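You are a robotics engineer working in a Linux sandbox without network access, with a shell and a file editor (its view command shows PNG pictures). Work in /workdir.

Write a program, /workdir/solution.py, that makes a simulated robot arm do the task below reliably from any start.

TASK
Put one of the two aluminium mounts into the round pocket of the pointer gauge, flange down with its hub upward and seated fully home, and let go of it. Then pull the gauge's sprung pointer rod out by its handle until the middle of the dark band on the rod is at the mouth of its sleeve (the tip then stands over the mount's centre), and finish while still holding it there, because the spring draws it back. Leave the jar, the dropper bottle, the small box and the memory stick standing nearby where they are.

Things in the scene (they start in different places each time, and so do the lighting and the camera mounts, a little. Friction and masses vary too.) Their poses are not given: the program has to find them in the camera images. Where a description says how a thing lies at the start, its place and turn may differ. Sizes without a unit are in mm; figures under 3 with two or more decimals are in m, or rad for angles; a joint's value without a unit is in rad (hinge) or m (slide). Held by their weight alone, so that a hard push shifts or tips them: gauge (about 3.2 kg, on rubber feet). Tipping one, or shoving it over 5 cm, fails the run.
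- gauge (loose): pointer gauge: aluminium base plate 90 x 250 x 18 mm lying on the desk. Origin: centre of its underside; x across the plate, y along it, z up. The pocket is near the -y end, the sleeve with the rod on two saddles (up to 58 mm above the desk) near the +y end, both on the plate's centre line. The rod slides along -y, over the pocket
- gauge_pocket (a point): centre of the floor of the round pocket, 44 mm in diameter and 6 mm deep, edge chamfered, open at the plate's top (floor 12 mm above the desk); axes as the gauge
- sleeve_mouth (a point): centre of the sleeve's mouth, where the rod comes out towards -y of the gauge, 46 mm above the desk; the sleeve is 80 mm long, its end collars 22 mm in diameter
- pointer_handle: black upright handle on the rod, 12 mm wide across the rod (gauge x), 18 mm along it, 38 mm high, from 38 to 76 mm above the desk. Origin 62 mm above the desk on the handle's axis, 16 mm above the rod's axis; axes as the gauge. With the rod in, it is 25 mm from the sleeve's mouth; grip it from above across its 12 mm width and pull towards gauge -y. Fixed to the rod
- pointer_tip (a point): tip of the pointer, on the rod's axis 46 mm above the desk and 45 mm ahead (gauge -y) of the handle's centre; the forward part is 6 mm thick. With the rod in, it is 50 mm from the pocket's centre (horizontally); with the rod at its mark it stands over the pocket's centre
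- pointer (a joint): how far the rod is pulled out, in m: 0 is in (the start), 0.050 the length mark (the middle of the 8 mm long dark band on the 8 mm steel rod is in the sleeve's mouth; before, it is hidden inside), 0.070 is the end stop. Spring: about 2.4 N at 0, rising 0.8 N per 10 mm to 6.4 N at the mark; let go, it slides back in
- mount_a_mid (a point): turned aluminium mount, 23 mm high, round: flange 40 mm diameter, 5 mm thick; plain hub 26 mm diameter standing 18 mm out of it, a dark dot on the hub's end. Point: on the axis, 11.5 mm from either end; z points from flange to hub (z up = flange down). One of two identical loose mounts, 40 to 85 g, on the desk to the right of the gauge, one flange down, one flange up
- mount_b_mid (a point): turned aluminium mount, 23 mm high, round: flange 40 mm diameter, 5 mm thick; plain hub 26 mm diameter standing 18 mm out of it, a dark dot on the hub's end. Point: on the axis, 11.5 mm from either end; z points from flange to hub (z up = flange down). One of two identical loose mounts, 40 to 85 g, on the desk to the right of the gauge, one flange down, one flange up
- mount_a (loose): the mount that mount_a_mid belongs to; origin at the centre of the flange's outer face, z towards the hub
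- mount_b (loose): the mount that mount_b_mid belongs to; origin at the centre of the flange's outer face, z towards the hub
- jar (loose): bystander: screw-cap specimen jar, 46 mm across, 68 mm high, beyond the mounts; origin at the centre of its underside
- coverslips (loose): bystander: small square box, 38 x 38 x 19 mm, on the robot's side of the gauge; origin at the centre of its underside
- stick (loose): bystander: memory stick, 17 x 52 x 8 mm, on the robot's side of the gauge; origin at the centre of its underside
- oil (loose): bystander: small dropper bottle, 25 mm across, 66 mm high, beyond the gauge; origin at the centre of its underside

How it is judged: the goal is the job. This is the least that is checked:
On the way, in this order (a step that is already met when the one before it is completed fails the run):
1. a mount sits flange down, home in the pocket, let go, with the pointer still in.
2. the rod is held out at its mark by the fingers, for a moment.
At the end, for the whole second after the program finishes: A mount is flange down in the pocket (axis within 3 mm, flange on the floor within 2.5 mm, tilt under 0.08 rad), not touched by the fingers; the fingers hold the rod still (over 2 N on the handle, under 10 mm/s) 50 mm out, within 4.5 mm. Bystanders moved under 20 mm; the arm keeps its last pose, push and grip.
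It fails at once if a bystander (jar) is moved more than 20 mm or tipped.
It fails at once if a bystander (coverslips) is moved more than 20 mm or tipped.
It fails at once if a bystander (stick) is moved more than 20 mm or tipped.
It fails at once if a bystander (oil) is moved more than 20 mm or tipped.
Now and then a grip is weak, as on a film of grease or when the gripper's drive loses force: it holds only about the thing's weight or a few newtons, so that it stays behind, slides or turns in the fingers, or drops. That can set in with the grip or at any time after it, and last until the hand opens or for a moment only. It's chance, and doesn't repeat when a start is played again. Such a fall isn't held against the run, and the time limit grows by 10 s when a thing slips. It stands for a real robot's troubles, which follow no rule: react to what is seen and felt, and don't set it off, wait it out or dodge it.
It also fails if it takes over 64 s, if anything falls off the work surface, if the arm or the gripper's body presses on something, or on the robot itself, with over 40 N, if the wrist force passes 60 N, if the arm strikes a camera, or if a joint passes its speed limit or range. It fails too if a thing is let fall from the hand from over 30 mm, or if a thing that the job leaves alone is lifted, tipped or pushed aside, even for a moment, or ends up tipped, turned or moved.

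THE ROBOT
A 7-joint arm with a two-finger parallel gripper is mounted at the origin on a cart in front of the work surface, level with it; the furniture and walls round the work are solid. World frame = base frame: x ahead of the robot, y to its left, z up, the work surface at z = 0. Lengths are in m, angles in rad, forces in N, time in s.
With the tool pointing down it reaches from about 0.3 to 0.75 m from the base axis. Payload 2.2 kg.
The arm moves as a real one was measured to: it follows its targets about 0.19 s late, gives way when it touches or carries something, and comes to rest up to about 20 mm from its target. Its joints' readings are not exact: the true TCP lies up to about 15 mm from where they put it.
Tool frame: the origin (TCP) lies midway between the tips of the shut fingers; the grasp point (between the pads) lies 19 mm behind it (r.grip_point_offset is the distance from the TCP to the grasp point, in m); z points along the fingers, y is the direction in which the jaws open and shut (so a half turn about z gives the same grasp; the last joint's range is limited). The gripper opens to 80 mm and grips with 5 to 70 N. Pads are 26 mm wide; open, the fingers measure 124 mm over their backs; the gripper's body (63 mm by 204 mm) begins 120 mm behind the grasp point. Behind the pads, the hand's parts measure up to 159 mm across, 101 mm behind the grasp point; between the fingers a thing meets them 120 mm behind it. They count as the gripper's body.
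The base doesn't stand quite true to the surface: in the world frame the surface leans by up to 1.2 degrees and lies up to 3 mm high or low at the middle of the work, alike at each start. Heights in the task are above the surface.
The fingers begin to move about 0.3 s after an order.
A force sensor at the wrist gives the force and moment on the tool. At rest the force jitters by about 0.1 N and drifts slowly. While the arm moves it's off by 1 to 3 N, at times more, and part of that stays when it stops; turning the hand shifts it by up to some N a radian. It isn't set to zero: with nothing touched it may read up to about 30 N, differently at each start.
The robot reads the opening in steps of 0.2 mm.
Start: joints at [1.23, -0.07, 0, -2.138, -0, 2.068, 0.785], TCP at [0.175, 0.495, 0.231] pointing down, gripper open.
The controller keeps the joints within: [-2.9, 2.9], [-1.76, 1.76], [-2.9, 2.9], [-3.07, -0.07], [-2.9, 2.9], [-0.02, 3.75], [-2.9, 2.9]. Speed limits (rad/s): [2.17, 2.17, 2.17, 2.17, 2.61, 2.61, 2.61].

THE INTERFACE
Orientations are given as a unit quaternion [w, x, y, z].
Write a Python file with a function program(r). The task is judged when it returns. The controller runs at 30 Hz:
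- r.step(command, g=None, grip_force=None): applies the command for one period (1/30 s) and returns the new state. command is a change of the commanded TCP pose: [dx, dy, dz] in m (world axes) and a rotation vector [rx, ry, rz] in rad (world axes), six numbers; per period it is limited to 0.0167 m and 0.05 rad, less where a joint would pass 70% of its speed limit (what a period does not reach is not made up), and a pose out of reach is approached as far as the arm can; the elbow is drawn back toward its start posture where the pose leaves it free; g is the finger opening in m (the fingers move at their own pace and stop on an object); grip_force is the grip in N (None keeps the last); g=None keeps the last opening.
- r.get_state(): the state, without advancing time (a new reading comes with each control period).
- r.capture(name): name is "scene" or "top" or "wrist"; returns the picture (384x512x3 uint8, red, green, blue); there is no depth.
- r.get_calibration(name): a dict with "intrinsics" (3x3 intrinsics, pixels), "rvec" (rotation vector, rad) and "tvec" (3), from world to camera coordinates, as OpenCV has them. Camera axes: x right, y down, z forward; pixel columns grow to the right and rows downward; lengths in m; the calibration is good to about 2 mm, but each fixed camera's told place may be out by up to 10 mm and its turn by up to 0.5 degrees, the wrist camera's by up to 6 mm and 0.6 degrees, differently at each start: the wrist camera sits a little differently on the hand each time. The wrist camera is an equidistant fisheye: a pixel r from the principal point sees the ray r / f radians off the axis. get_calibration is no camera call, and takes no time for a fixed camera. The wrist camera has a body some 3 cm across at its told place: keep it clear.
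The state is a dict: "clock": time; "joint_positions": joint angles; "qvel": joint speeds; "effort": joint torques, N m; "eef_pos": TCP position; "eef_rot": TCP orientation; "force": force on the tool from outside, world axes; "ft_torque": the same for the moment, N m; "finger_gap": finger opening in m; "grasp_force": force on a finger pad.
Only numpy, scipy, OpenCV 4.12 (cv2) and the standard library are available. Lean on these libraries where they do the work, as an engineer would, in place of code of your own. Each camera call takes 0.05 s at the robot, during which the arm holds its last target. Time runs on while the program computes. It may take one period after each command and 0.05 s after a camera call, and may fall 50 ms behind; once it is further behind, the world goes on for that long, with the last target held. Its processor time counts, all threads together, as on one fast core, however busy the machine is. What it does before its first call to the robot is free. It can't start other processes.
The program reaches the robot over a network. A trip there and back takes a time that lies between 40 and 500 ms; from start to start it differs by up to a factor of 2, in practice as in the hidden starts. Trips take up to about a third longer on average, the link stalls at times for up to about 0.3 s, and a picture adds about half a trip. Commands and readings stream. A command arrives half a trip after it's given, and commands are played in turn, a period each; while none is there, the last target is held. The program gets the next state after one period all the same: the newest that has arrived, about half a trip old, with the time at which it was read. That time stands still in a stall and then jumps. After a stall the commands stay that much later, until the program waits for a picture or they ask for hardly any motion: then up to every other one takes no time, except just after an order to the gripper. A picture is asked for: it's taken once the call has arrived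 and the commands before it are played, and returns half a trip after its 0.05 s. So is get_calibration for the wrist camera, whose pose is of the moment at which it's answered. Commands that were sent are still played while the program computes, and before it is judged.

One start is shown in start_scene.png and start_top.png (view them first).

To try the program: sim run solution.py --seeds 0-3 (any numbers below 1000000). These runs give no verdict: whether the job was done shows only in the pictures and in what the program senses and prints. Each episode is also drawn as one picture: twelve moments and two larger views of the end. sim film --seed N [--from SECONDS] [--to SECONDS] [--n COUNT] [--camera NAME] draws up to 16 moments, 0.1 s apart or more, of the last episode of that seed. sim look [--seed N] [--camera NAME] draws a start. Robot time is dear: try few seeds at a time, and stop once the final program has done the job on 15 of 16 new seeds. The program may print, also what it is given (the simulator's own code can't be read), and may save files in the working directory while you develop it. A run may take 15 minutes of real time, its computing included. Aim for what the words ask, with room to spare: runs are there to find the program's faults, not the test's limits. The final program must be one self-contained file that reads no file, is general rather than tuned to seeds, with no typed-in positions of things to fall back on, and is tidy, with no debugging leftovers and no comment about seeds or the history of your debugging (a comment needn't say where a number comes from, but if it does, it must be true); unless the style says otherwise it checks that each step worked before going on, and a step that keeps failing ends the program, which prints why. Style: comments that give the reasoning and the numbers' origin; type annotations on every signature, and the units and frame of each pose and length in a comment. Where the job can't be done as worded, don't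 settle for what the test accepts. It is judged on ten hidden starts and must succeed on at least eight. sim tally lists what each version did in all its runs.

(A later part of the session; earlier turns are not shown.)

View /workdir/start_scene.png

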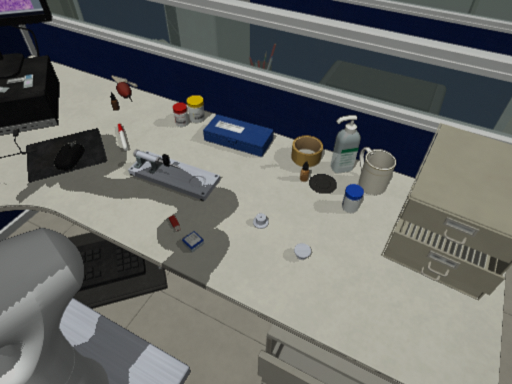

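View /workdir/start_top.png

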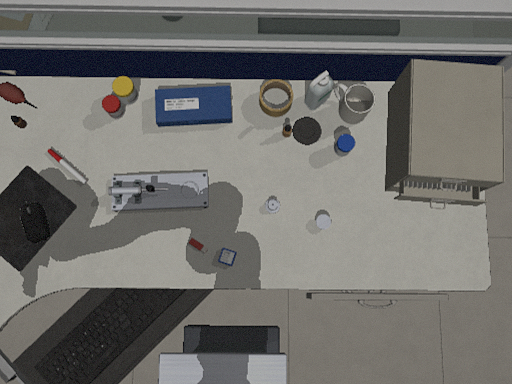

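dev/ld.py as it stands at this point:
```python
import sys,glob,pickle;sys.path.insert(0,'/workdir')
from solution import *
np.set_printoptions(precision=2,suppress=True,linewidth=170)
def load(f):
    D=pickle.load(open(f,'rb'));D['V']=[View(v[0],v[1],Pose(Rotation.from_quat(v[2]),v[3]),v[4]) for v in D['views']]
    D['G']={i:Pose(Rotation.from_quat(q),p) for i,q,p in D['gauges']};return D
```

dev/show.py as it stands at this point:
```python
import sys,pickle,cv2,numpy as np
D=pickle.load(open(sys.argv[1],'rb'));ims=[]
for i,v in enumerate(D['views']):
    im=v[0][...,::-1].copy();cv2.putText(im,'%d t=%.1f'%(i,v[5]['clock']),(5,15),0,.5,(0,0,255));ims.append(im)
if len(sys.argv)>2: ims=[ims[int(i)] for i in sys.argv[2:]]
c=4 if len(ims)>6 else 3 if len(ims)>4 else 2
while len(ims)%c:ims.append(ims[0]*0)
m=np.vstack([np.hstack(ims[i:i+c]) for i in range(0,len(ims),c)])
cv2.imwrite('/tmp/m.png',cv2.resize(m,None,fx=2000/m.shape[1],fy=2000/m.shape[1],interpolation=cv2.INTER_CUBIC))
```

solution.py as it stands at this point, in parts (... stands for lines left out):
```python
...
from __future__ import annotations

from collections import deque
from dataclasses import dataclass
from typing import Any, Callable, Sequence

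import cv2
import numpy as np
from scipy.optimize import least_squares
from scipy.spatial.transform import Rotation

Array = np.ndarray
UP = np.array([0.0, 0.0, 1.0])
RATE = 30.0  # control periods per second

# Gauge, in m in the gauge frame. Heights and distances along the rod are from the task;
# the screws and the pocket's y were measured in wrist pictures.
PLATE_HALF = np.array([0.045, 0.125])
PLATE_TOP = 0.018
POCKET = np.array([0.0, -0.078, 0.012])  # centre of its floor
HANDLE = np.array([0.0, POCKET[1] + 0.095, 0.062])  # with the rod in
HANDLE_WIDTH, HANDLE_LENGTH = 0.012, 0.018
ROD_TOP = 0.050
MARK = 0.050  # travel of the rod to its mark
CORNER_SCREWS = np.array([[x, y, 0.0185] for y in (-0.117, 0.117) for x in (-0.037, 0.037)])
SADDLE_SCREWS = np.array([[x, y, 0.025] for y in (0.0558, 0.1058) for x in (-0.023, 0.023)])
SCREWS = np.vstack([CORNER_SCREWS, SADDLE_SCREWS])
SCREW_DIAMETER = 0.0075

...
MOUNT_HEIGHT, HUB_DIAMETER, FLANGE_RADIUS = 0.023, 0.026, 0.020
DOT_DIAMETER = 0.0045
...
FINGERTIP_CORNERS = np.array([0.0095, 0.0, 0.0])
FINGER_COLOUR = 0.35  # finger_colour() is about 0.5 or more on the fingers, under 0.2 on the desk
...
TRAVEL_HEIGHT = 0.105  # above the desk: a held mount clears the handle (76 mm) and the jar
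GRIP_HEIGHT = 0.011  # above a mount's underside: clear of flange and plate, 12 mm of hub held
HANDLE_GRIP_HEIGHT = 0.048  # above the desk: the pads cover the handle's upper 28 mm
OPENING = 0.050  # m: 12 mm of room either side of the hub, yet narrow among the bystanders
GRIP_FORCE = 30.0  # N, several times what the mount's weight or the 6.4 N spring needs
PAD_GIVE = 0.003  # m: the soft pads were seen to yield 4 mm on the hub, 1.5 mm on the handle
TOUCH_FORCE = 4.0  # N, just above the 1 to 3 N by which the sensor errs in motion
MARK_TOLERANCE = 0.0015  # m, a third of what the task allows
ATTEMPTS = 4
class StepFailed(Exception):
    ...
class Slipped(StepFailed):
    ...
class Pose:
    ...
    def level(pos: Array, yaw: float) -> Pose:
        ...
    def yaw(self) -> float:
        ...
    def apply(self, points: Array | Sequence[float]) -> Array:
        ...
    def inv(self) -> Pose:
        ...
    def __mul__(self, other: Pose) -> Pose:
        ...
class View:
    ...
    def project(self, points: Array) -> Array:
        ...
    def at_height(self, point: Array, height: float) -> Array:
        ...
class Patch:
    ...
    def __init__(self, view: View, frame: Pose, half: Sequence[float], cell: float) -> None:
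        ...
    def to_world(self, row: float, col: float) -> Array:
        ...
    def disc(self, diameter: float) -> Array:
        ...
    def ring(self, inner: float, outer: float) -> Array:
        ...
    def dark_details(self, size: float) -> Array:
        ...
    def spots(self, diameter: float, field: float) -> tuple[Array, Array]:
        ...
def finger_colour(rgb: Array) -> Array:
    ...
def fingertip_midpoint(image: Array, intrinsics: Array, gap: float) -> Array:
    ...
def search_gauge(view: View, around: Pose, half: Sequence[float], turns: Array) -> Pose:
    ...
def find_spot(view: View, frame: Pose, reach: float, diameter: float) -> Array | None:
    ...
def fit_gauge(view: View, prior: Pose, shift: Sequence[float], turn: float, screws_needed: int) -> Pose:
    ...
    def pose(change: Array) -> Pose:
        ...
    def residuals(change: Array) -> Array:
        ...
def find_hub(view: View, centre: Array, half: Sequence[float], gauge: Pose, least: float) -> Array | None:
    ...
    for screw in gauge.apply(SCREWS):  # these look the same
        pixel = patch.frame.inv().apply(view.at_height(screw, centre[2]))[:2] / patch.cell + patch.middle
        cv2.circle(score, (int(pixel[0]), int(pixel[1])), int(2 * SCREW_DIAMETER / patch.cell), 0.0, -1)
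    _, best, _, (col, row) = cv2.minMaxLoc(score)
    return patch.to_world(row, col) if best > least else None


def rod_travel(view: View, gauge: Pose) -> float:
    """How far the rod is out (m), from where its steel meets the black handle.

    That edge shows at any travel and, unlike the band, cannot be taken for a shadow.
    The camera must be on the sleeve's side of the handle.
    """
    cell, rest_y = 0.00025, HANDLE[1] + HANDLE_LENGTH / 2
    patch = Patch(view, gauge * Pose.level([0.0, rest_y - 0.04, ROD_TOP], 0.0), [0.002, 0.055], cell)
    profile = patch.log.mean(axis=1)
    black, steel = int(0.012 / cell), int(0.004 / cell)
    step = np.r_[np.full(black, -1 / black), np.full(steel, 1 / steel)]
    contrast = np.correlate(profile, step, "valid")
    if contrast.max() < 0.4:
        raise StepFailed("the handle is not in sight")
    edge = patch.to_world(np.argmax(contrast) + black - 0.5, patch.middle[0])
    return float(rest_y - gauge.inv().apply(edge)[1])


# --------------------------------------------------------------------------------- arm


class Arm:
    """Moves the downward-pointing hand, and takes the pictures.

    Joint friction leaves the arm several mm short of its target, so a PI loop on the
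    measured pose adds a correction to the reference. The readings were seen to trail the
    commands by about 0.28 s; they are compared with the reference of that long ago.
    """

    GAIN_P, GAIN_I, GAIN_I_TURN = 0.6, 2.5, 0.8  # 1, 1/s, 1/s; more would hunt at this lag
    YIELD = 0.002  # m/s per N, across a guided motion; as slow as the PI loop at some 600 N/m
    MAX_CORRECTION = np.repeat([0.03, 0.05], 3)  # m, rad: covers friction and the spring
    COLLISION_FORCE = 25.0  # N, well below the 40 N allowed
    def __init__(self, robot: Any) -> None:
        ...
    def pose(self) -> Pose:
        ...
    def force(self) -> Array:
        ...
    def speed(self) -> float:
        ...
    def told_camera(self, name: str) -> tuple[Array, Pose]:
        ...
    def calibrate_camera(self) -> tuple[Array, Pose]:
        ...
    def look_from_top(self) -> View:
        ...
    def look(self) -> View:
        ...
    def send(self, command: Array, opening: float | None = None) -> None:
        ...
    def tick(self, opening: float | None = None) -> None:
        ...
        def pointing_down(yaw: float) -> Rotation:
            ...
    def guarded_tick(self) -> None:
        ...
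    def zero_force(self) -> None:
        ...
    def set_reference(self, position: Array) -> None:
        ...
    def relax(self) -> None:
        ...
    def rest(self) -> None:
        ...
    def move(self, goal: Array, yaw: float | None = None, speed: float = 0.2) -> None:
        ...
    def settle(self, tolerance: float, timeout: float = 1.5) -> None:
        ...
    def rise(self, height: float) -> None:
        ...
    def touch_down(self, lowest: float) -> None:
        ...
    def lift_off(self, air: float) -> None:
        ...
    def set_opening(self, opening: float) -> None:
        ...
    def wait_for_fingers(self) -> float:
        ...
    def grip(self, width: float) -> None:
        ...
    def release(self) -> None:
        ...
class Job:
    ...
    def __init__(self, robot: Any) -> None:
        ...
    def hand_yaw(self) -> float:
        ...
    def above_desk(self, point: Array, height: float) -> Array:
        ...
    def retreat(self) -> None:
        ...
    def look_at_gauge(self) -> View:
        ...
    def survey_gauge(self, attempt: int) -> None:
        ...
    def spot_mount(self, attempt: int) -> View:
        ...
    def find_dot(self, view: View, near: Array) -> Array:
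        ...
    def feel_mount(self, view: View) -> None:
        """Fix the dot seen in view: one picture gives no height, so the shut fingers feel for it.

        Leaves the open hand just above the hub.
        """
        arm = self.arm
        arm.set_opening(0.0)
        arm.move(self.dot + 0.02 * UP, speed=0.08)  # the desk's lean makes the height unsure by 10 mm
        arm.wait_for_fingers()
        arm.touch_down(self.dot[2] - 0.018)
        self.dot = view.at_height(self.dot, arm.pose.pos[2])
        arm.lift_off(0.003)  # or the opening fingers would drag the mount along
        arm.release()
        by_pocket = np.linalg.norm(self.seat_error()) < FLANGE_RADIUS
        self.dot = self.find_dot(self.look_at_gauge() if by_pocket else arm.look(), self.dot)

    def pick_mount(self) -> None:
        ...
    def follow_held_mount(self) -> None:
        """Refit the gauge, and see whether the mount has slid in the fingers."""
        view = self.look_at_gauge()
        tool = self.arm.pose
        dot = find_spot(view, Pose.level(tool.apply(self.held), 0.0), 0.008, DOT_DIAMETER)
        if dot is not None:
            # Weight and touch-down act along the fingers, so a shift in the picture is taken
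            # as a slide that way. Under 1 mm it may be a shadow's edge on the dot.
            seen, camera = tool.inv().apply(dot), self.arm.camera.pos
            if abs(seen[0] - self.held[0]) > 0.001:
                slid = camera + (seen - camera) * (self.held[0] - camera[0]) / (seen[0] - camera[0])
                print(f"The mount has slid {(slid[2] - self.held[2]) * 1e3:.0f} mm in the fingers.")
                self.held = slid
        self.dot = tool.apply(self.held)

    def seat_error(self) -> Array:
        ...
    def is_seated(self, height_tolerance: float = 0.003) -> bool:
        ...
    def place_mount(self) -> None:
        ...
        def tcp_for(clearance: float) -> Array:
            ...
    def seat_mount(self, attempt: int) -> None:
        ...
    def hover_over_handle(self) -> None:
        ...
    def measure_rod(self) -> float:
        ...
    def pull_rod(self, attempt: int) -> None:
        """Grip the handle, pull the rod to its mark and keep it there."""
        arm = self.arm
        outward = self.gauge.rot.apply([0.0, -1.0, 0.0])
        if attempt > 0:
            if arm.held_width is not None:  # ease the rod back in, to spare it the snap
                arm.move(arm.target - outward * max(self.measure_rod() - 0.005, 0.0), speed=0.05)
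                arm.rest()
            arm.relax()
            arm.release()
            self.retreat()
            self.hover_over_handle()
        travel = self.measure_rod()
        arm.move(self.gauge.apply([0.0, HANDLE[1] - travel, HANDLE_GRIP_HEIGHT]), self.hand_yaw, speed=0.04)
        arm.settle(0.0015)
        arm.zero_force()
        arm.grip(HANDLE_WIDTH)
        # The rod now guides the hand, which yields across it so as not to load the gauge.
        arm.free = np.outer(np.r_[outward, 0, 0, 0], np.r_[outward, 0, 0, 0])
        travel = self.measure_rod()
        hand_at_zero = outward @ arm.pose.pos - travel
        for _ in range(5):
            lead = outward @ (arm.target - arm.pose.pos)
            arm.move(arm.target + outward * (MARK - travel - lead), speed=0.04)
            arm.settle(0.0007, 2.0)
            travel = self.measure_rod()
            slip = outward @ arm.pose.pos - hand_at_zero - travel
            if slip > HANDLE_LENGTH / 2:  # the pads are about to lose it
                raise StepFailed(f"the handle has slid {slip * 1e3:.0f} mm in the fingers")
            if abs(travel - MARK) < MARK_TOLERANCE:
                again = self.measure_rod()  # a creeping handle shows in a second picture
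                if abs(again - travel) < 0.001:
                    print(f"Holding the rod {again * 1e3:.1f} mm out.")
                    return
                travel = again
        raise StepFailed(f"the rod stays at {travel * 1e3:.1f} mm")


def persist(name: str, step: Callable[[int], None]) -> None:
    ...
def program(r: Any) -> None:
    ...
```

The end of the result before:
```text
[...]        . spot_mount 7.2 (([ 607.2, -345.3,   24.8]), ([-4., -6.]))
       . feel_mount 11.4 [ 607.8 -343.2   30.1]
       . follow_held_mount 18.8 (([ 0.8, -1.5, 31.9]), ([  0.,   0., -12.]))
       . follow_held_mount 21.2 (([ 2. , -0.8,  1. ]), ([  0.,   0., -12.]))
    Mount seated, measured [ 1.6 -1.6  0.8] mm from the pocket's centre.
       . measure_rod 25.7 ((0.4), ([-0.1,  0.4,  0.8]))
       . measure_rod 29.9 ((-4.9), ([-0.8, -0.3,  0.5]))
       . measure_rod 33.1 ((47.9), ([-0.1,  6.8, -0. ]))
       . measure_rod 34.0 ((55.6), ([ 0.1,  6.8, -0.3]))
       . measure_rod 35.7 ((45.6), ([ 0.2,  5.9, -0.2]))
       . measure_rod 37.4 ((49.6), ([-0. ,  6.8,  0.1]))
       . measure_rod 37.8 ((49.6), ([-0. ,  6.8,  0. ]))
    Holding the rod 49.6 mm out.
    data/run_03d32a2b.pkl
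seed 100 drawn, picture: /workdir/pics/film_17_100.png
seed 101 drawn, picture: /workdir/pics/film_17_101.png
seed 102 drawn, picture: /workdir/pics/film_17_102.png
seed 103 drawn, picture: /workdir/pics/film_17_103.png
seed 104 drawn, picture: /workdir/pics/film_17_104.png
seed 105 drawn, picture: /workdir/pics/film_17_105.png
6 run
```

```bash
cd /workdir/dev; cat > rodv.py <<'E'
from ld import *
out=[]
for f in sorted(glob.glob('../data/run*.pkl')+glob.glob('../data/old/run*.pkl')):
    D=load(f)
    ks=[i for i in D['G'] if i>1 and D['G'][i].inv().apply(D['V'][i].camera.pos)[1]>.025]
    for i in (ks[:1]+ks[2:3]+ks[-1:] if '32a2b' not in f else ks[1:]):
        g=D['G'][i];p=Patch(D['V'][i],g*Pose.level([0,-.01,ROD_TOP],0),[.012,.07],.0004);im=(255*(p.rgb[...,::-1]/255.)**.6).astype('u1')
        t=rod_travel(D['V'][i],g);y=int((.026-t+.01)/.0004+p.middle[1]);cv2.line(im,(0,y),(10,y),(0,0,255));cv2.putText(im,f[-8:-4],(0,10),0,.4,(255,0,0));cv2.putText(im,'%.1f'%(t*1e3),(0,22),0,.4,(255,0,0));out.append(im)
while len(out)%22:out.append(out[0]*0)
cv2.imwrite('/tmp/m2.png',cv2.resize(np.vstack([np.hstack(out[i:i+22]) for i in range(0,len(out),22)]),None,fx=1.5,fy=1.5,interpolation=cv2.INTER_CUBIC))
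E
python3 rodv.py; python3 show.py ../data/run_03eed161.pkl 2 3 9 10
```

View /tmp/m2.png

View /tmp/m.png

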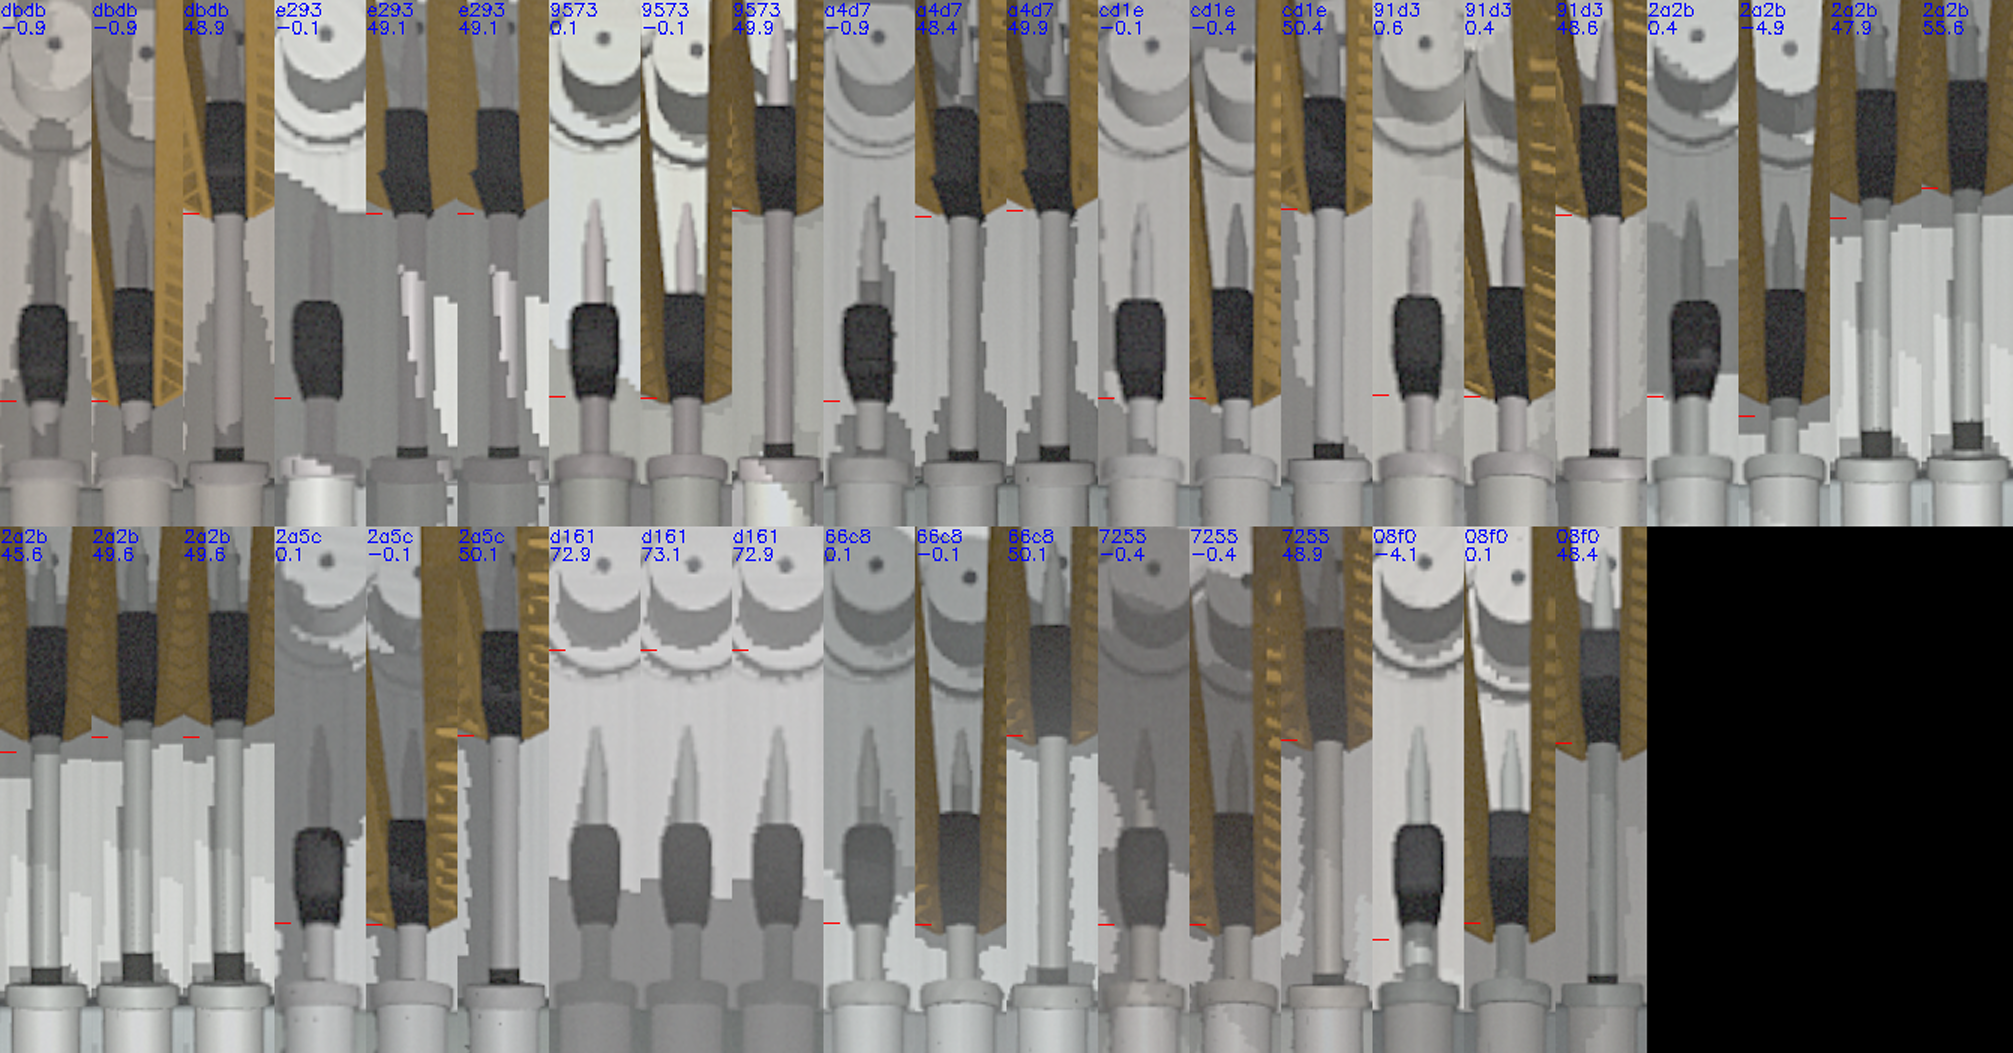

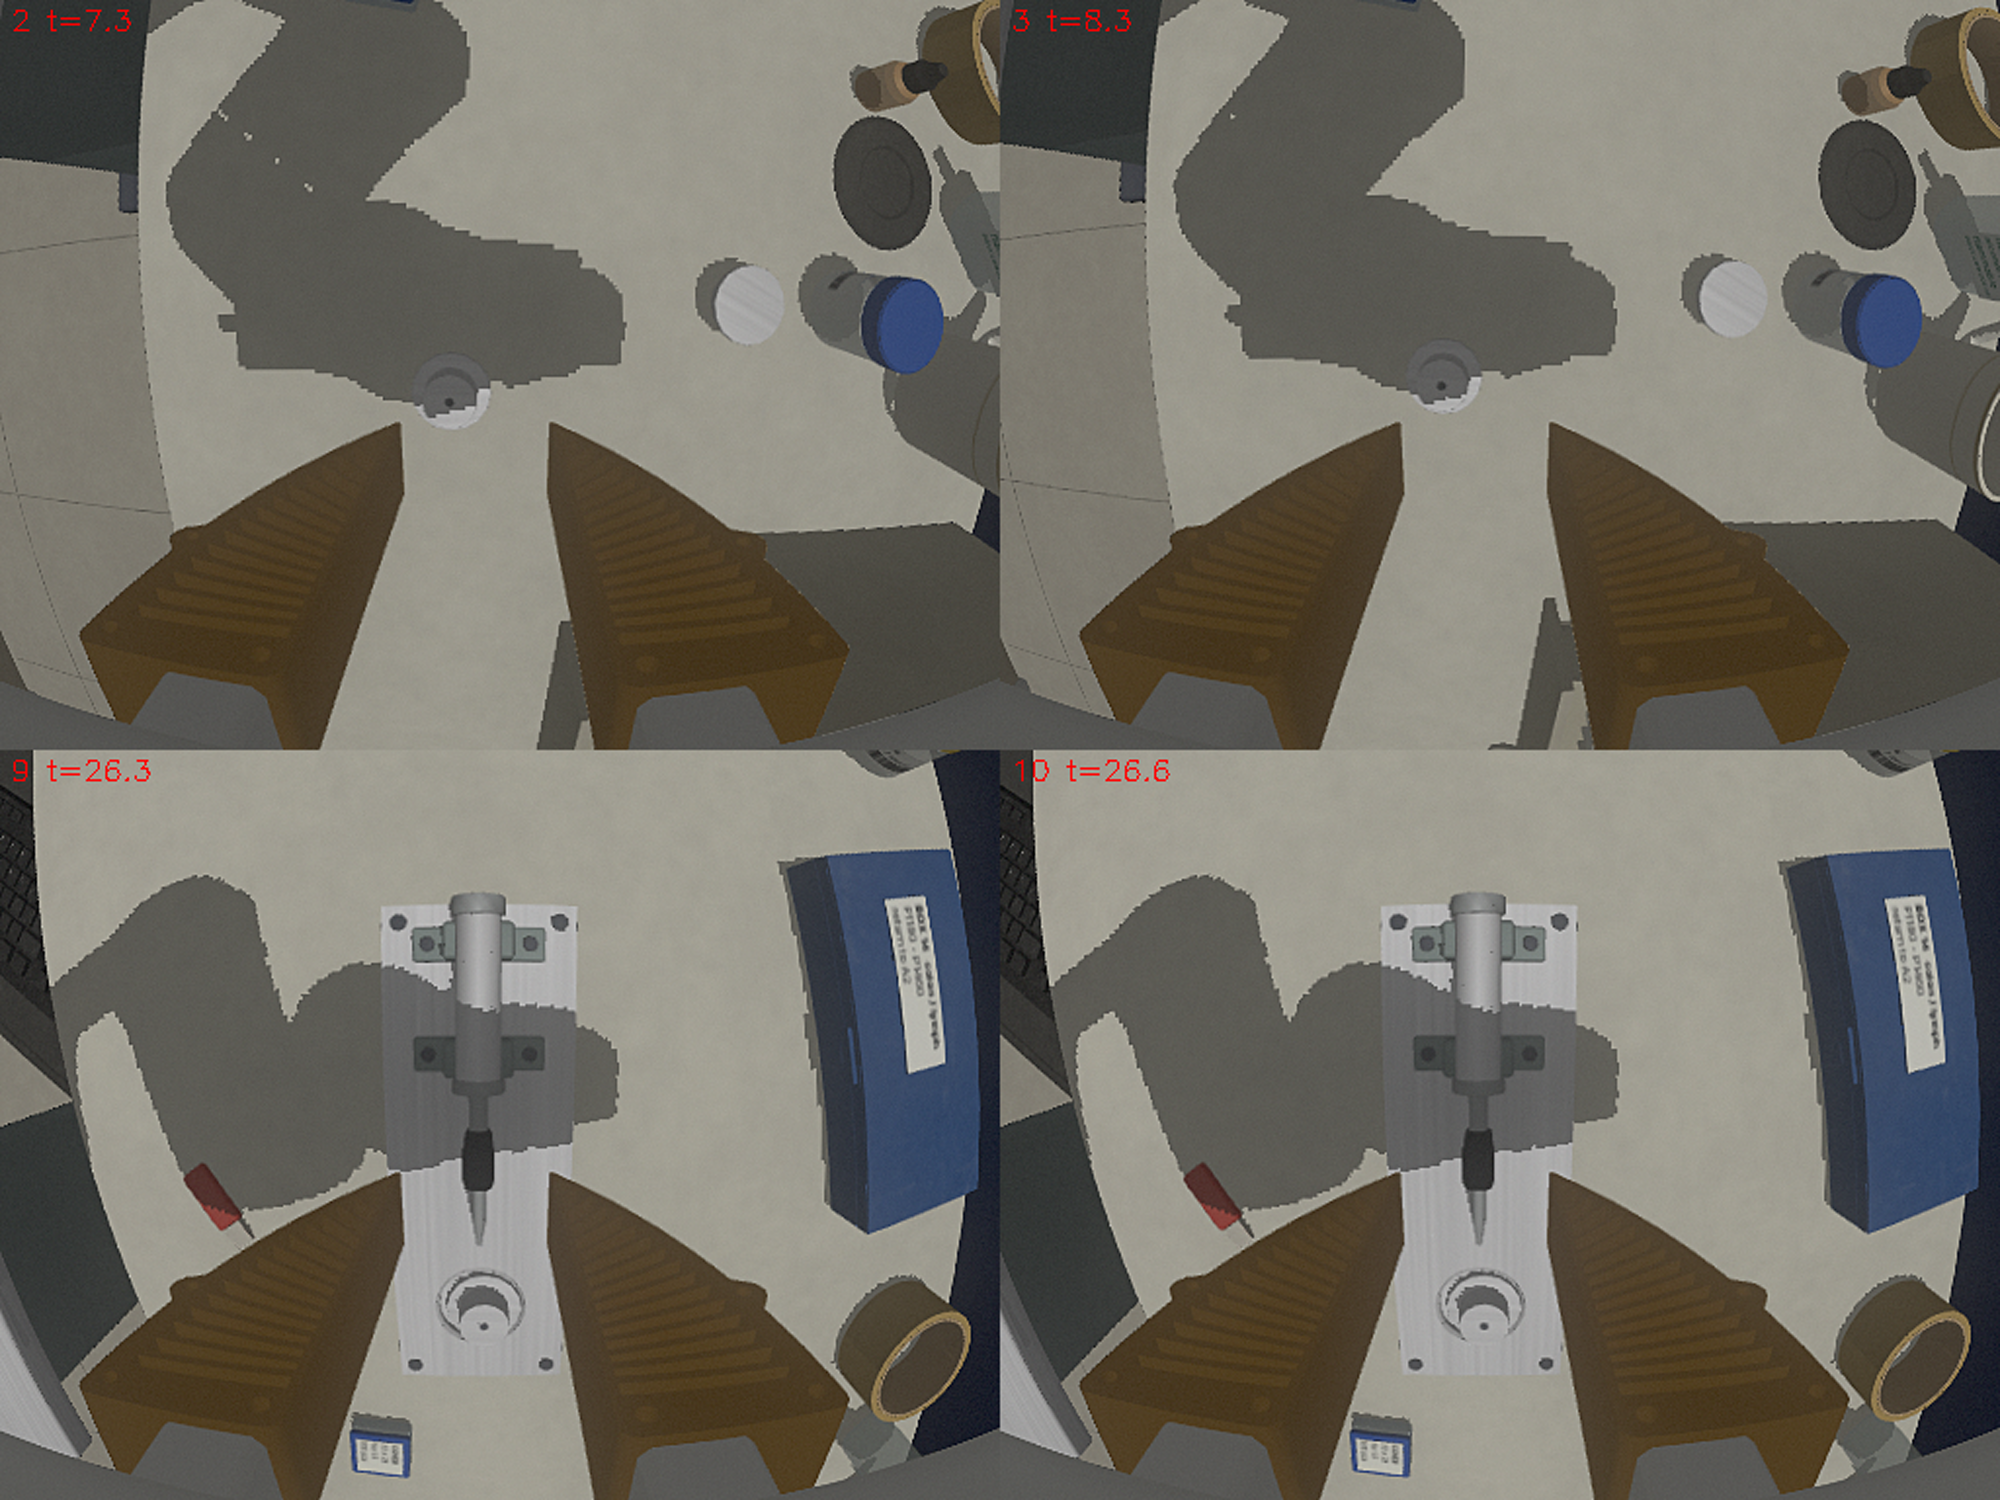

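```bash
cd /workdir; python3 - <<'E'
s=open('solution.py').read()
a=s.index('def rod_travel');b=s.index('# --------------------------------------------------------------------------------- arm')
s=s[:a]+'''def rod_travel(view: View, gauge: Pose) -> float:
    """How far the rod is out (m), from where its steel meets the black handle.

    Unlike the band, that edge shows at any travel. The camera must be on the sleeve's
    side of the handle.
    """
    cell, rest_y = 0.00025, HANDLE[1] + HANDLE_LENGTH / 2
    patch = Patch(view, gauge * Pose.level([0.0, rest_y - 0.04, ROD_TOP], 0.0), [0.002, 0.054], cell)
    profile = np.median(patch.log, axis=1)  # along the rod, towards the sleeve
    # The handle is the darkest stretch of its length, however hazy the picture.
    length, run = int(HANDLE_LENGTH / cell), int(0.002 / cell)
    stretches = sliding_window_view(profile, length)
    start = int(np.argmin(stretches.mean(axis=1)))
    # It ends at the first lasting rise, which can be weaker (0.35) than a shadow's edge further on.
    bright = sliding_window_view(profile, run).min(axis=1) > np.percentile(stretches[start], 80) + 0.18
    bright[:start + length // 2] = False
    first = int(np.argmax(bright))
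    if not bright.any() or first - start > 2 * length:
        raise StepFailed("the handle is not in sight")
    row = first - run + np.argmax(np.diff(np.exp(profile[first - run:first + run]))) + 0.5
    return float(rest_y - gauge.inv().apply(patch.to_world(row, patch.middle[0]))[1])


'''+s[b:]
s=s.replace("import numpy as np\n","import numpy as np\nfrom numpy.lib.stride_tricks import sliding_window_view\n")
s=s.replace('''        travel = self.measure_rod()
        arm.move(self.gauge.apply([0.0, HANDLE[1] - travel, HANDLE_GRIP_HEIGHT]), self.hand_yaw, speed=0.04)''','''            self.look_at_gauge()
        arm.move(self.gauge.apply([0.0, HANDLE[1], HANDLE_GRIP_HEIGHT]), self.hand_yaw, speed=0.04)''')
open('solution.py','w').write(s)
E
cd dev; python3 - <<'E'
from ld import *
for f in sorted(glob.glob('../data/run*.pkl')+glob.glob('../data/old/run*.pkl')):
    D=load(f)
    ks=[i for i in D['G'] if i>1 and D['G'][i].inv().apply(D['V'][i].camera.pos)[1]>.025];o=[]
    for i in ks:
        g=D['G'][i];v=D['V'][i];h=View((v.image*.7+45+np.random.randn(*v.image.shape)*2).astype('u1'),v.intrinsics,v.camera,True)
        try:t2=rod_travel(h,g)*1e3
        except StepFailed:t2=np.nan
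        o.append('%.1f(%.1f|%.1f)'%(rod_travel(v,g)*1e3,t2,17-g.inv().apply(D['views'][i][5]['eef_pos'])[1]*1e3))
    print(f[-8:-4],*o)
print()
for f in sorted(glob.glob('../data/run*.pkl')+glob.glob('../data/old/run*.pkl')):
    D=load(f);v=D['V'][2];c=np.r_[D['views'][2][5]['eef_pos'][:2],.025]
    d=find_spot(v,Pose.level(c,0),.025,DOT_DIAMETER);p=Patch(v,Pose.level(c,0),[.035]*2,.001)
    col,row=((d-c)[:2]/.001+p.middle).round().astype(int);o=[]
    for fld in(.0156,.012,.009):
        l,dp=p.spots(DOT_DIAMETER,fld);o+=[l[row-1:row+2,col-1:col+2].max(),dp[row,col]]
    enc=cv2.erode(p.log,p.ring(.0036,.005).astype('u1'))-cv2.erode(p.log,np.ones((3,3)))
    t=cv2.blur(p.rgb,(15,15))[row,col]/np.median(p.rgb[::4,::4],axis=(0,1))
    print(f[-8:-4],np.array(o),'%.2f %.2f'%(enc[row,col],t.max()/t.min()))
E
```

```text
dbdb -0.9(-0.9|0.0) -0.1(-0.4|0.5) 10.9(-0.6|-1.7) 61.9(49.1|48.1) 49.6(49.6|48.1)
8e74
e293 0.1(0.1|0.7) -0.4(-0.1|1.4) 49.1(49.1|50.4)
9573 0.1(0.1|2.9) -0.1(-0.1|2.4) 0.1(0.1|-0.7) 48.4(48.4|47.6) 49.9(50.1|49.4) 49.9(50.1|49.5)
a4d7 -0.9(-1.4|2.4) -0.4(-0.4|0.1) 48.1(48.1|48.6) 49.9(49.9|50.1)
4771
cd1e 0.1(-0.6|1.4) -0.1(-0.1|0.8) -0.6(-0.6|-1.1) 48.4(48.6|47.7) 50.4(50.4|49.4) 50.4(50.4|49.6)
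91d3 0.6(0.6|0.8) 1.1(1.1|1.0) 0.1(0.4|0.6) 48.9(48.6|49.3) 48.4(48.4|49.2)
2a2b 0.4(-0.1|3.0) 10.6(0.1|3.1) 0.1(0.1|0.6) 53.4(53.4|54.1) 55.6(55.6|56.5) 50.4(50.6|51.3) 54.6(54.6|55.2) 54.9(54.6|55.4)
2a5c 0.1(0.1|1.4) -0.1(-0.1|2.0) 11.4(-0.4|1.1) 48.1(48.1|49.8) 49.9(49.9|51.6) 50.1(49.9|51.7)
d161 0.1(0.1|1.9) 0.4(0.4|2.0) 0.1(0.4|0.7) 0.4(0.1|0.5) 0.4(-0.1|0.5)
66c8 0.4(0.1|2.7) 0.1(0.1|2.5) -0.4(-0.4|-0.8) 52.9(48.1|47.6) 55.6(49.9|49.6) 54.1(50.1|49.7)
7255 -0.1(-0.1|1.9) -0.4(-0.4|1.8) -0.4(-0.4|-1.3) 48.9(48.9|48.0) 49.1(49.1|48.1)
08f0 0.6(0.6|1.4) 0.1(-0.1|1.8) -0.1(-0.1|-2.6) 48.6(48.6|46.3) 48.6(48.6|46.3)

dbdb [0.93 0.94 0.93 0.94 0.92 0.94] 1.31 1.11
Traceback (most recent call last):
  File "<stdin>", line 15, in <module>
TypeError: unsupported operand type(s) for -: 'NoneType' and 'float'
```

```bash
cd /workdir; python3 - <<'E'
s=open('solution.py').read()
a=s.index('def rod_travel');b=s.index('# --------------------------------------------------------------------------------- arm')
s=s[:a]+'''def rod_travel(view: View, gauge: Pose) -> float:
    """How far the rod is out (m), from the black handle, which unlike the band always shows.

    Shadows lengthen the dark stretch along the rod and highlights shorten it, so both of
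    its ends must be found, the right distance apart. The camera must be on the sleeve's
    side of the handle: the ends are then the foot of its back and the top of its front.
    """
    cell = 0.00025
    patch = Patch(view, gauge * Pose.level([0.0, -0.025, ROD_TOP], 0.0), [0.002, 0.065], cell)
    profile = np.median(patch.log, axis=1)  # along the rod, towards the sleeve
    rise = gaussian_filter1d(profile, 0.0005 / cell, order=1)
    fall = maximum_filter1d(-rise, int(0.003 / cell))  # the handle's top is rounded off
    travels = np.arange(-0.008, 0.072, cell)
    camera = patch.frame.inv().apply(view.camera.pos)
    back = HANDLE[1] + HANDLE_LENGTH / 2 - travels + 0.025  # m along the patch
    front = camera[1] + (back - HANDLE_LENGTH - camera[1]) * camera[2] / (camera[2] - (HANDLE_TOP - ROD_TOP))
    back, front = np.clip(np.round(np.array([back, front]) / cell + patch.middle[1]).astype(int), 0, len(profile) - 1)
    brightness = np.array([profile[a:b].mean() for a, b in zip(front, back)])
    score = np.sqrt(np.maximum(rise[back], 0) * np.maximum(fall[front], 0)) * (brightness < brightness.min() + 0.2)
    print(end="" if True else "")
    if score.max() < 0.02:
        raise StepFailed("the handle is not in sight")
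    return float(travels[np.argmax(score)])


'''+s[b:]
s=s.replace("from numpy.lib.stride_tricks import sliding_window_view\n","from scipy.ndimage import gaussian_filter1d, maximum_filter1d\n")
s=s.replace("ROD_TOP = 0.050","ROD_TOP, HANDLE_TOP = 0.050, 0.076")
s=s.replace('''    print(end="" if True else "")\n''','''    global DBG; DBG = score\n''')
open('solution.py','w').write(s)
E
cd dev; cat > t_rod.py <<'E'
from ld import *
import solution
for f in sorted(glob.glob('../data/run*.pkl')+glob.glob('../data/old/run*.pkl')):
    D=load(f)
    ks=[i for i in D['G'] if i>1 and D['G'][i].inv().apply(D['V'][i].camera.pos)[1]>.025 and D['views'][i][5]['finger_gap']<.015];o=[]
    for i in ks:
        g=D['G'][i];v=D['V'][i];h=View((v.image*.7+45+np.random.randn(*v.image.shape)*2).astype('u1'),v.intrinsics,v.camera,True)
        try:t2=rod_travel(h,g)*1e3
        except StepFailed:t2=np.nan
        t=rod_travel(v,g)*1e3;s=solution.DBG.copy();k=s.argmax();b=s[k];s[max(k-8,0):k+8]=0
        o.append('%.1f(%.1f|%.1f %.2f/%.2f)'%(t,t2,17-g.inv().apply(D['views'][i][5]['eef_pos'])[1]*1e3,b,s.max()))
    print(f[-8:-4],*o)
print()
for f in sorted(glob.glob('../data/run*.pkl')+glob.glob('../data/old/run*.pkl')):
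    D=load(f);v=D['V'][2];c=np.r_[D['views'][2][5]['eef_pos'][:2],.025]
    d=find_spot(v,Pose.level(c,0),.033,DOT_DIAMETER);p=Patch(v,Pose.level(c,0),[.05]*2,.001)
    if d is None: print(f,'none');continue
    col,row=((d-c)[:2]/.001+p.middle).round().astype(int);o=[]
    for fld in(.0156,.012,.009):
        l,dp=p.spots(DOT_DIAMETER,fld);o+=[l[row-1:row+2,col-1:col+2].max(),dp[row,col]]
    enc=cv2.erode(p.log,p.ring(.0036,.005).astype('u1'))-cv2.erode(p.log,np.ones((3,3)))
    t=cv2.blur(p.rgb,(15,15))[row,col]/np.median(p.rgb[::4,::4],axis=(0,1))
    print(f[-8:-4],np.array(o),'%.2f %.2f'%(enc[row,col],t.max()/t.min()),(d-c)*1e3)
E
python3 t_rod.py
```

```text
dbdb -0.7(-0.7|-1.7 0.23/0.01) 49.0(49.0|48.1 0.20/0.01) 49.0(49.0|48.1 0.20/0.01)
8e74
e293 0.0(0.0|1.4 0.19/0.01) 49.3(49.3|50.4 0.18/0.01)
9573 -0.2(-0.2|-0.7 0.22/0.00) 48.0(48.0|47.6 0.22/0.02) 49.5(49.8|49.4 0.23/0.02) 49.8(49.8|49.5 0.23/0.00)
a4d7 -0.5(-0.2|0.1 0.20/0.00) 48.5(48.5|48.6 0.24/0.00) 49.8(50.0|50.1 0.21/0.00)
4771
cd1e -0.2(-0.2|-1.1 0.26/0.01) 48.5(48.5|47.7 0.25/0.02) 50.3(50.3|49.4 0.25/0.03) 50.5(50.5|49.6 0.25/0.01)
91d3 0.3(0.3|0.6 0.30/0.02) 48.8(48.8|49.3 0.26/0.01) 48.8(48.8|49.2 0.26/0.02)
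2a2b 0.0(0.0|0.6 0.22/0.03) 53.3(53.3|54.1 0.19/0.04) 55.5(55.5|56.5 0.18/0.06) 50.3(50.3|51.3 0.19/0.05) 54.3(54.3|55.2 0.19/0.04) 54.5(54.5|55.4 0.20/0.05)
2a5c 0.0(0.0|1.1 0.21/0.01) 48.3(48.3|49.8 0.22/0.02) 50.0(50.0|51.6 0.21/0.01) 50.0(50.0|51.7 0.21/0.01)
d161
66c8 0.0(0.0|-0.8 0.17/0.02) 48.0(48.0|47.6 0.19/0.01) 50.0(50.0|49.6 0.20/0.01) 50.3(50.3|49.7 0.19/0.01)
7255 -0.2(-0.5|-1.3 0.13/0.01) 49.0(49.0|48.0 0.15/0.01) 49.0(49.0|48.1 0.16/0.01)
08f0 0.0(0.0|-2.6 0.21/0.02) 48.3(48.5|46.3 0.20/0.02) 48.3(48.3|46.3 0.21/0.01)

dbdb [0.93 0.94 0.93 0.94 0.92 0.94] 1.31 1.10 [-7.5  -6.75  0.  ]
8e74 [0.97 0.52 0.97 0.52 0.97 0.5 ] 0.75 1.07 [ 12. -33.   0.]
e293 [0.94 0.69 0.94 0.69 0.93 0.69] 0.92 1.07 [ 2.5  -7.25  0.  ]
9573 [0.84 0.81 0.9  0.83 0.96 0.86] 1.07 1.23 [-10.75 -10.25   0.  ]
a4d7 [0.93 0.71 0.93 0.71 0.92 0.72] 0.99 1.11 [  1.5  -15.75   0.  ]
4771 [0.87 0.7  0.87 0.7  0.85 0.69] 0.84 1.06 [  2.5 -17.    0. ]
cd1e [0.95 0.74 0.95 0.74 0.95 0.74] 0.93 1.08 [-12.5  -9.    0. ]
91d3 [0.91 0.87 0.91 0.87 0.9  0.89] 1.21 1.09 [-3.25 -9.5   0.  ]
2a2b [0.84 0.6  0.87 0.6  0.92 0.62] 0.78 1.12 [-5.25 -7.5   0.  ]
2a5c [0.83 0.75 0.85 0.76 0.87 0.77] 0.56 1.13 [ 0.75 -7.25  0.  ]
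d161 [0.71 0.43 0.74 0.43 0.89 0.44] 0.46 1.09 [-9.5  -6.75  0.  ]
66c8 [0.89 0.68 0.89 0.68 0.88 0.66] 0.67 1.09 [-7.25 -8.75  0.  ]
7255 [0.91 0.64 0.91 0.64 0.9  0.65] 0.83 1.12 [-12.75  -7.5    0.  ]
08f0 [0.95 0.82 0.95 0.82 0.94 0.83] 1.15 1.06 [-0.75 -5.25  0.  ]
```

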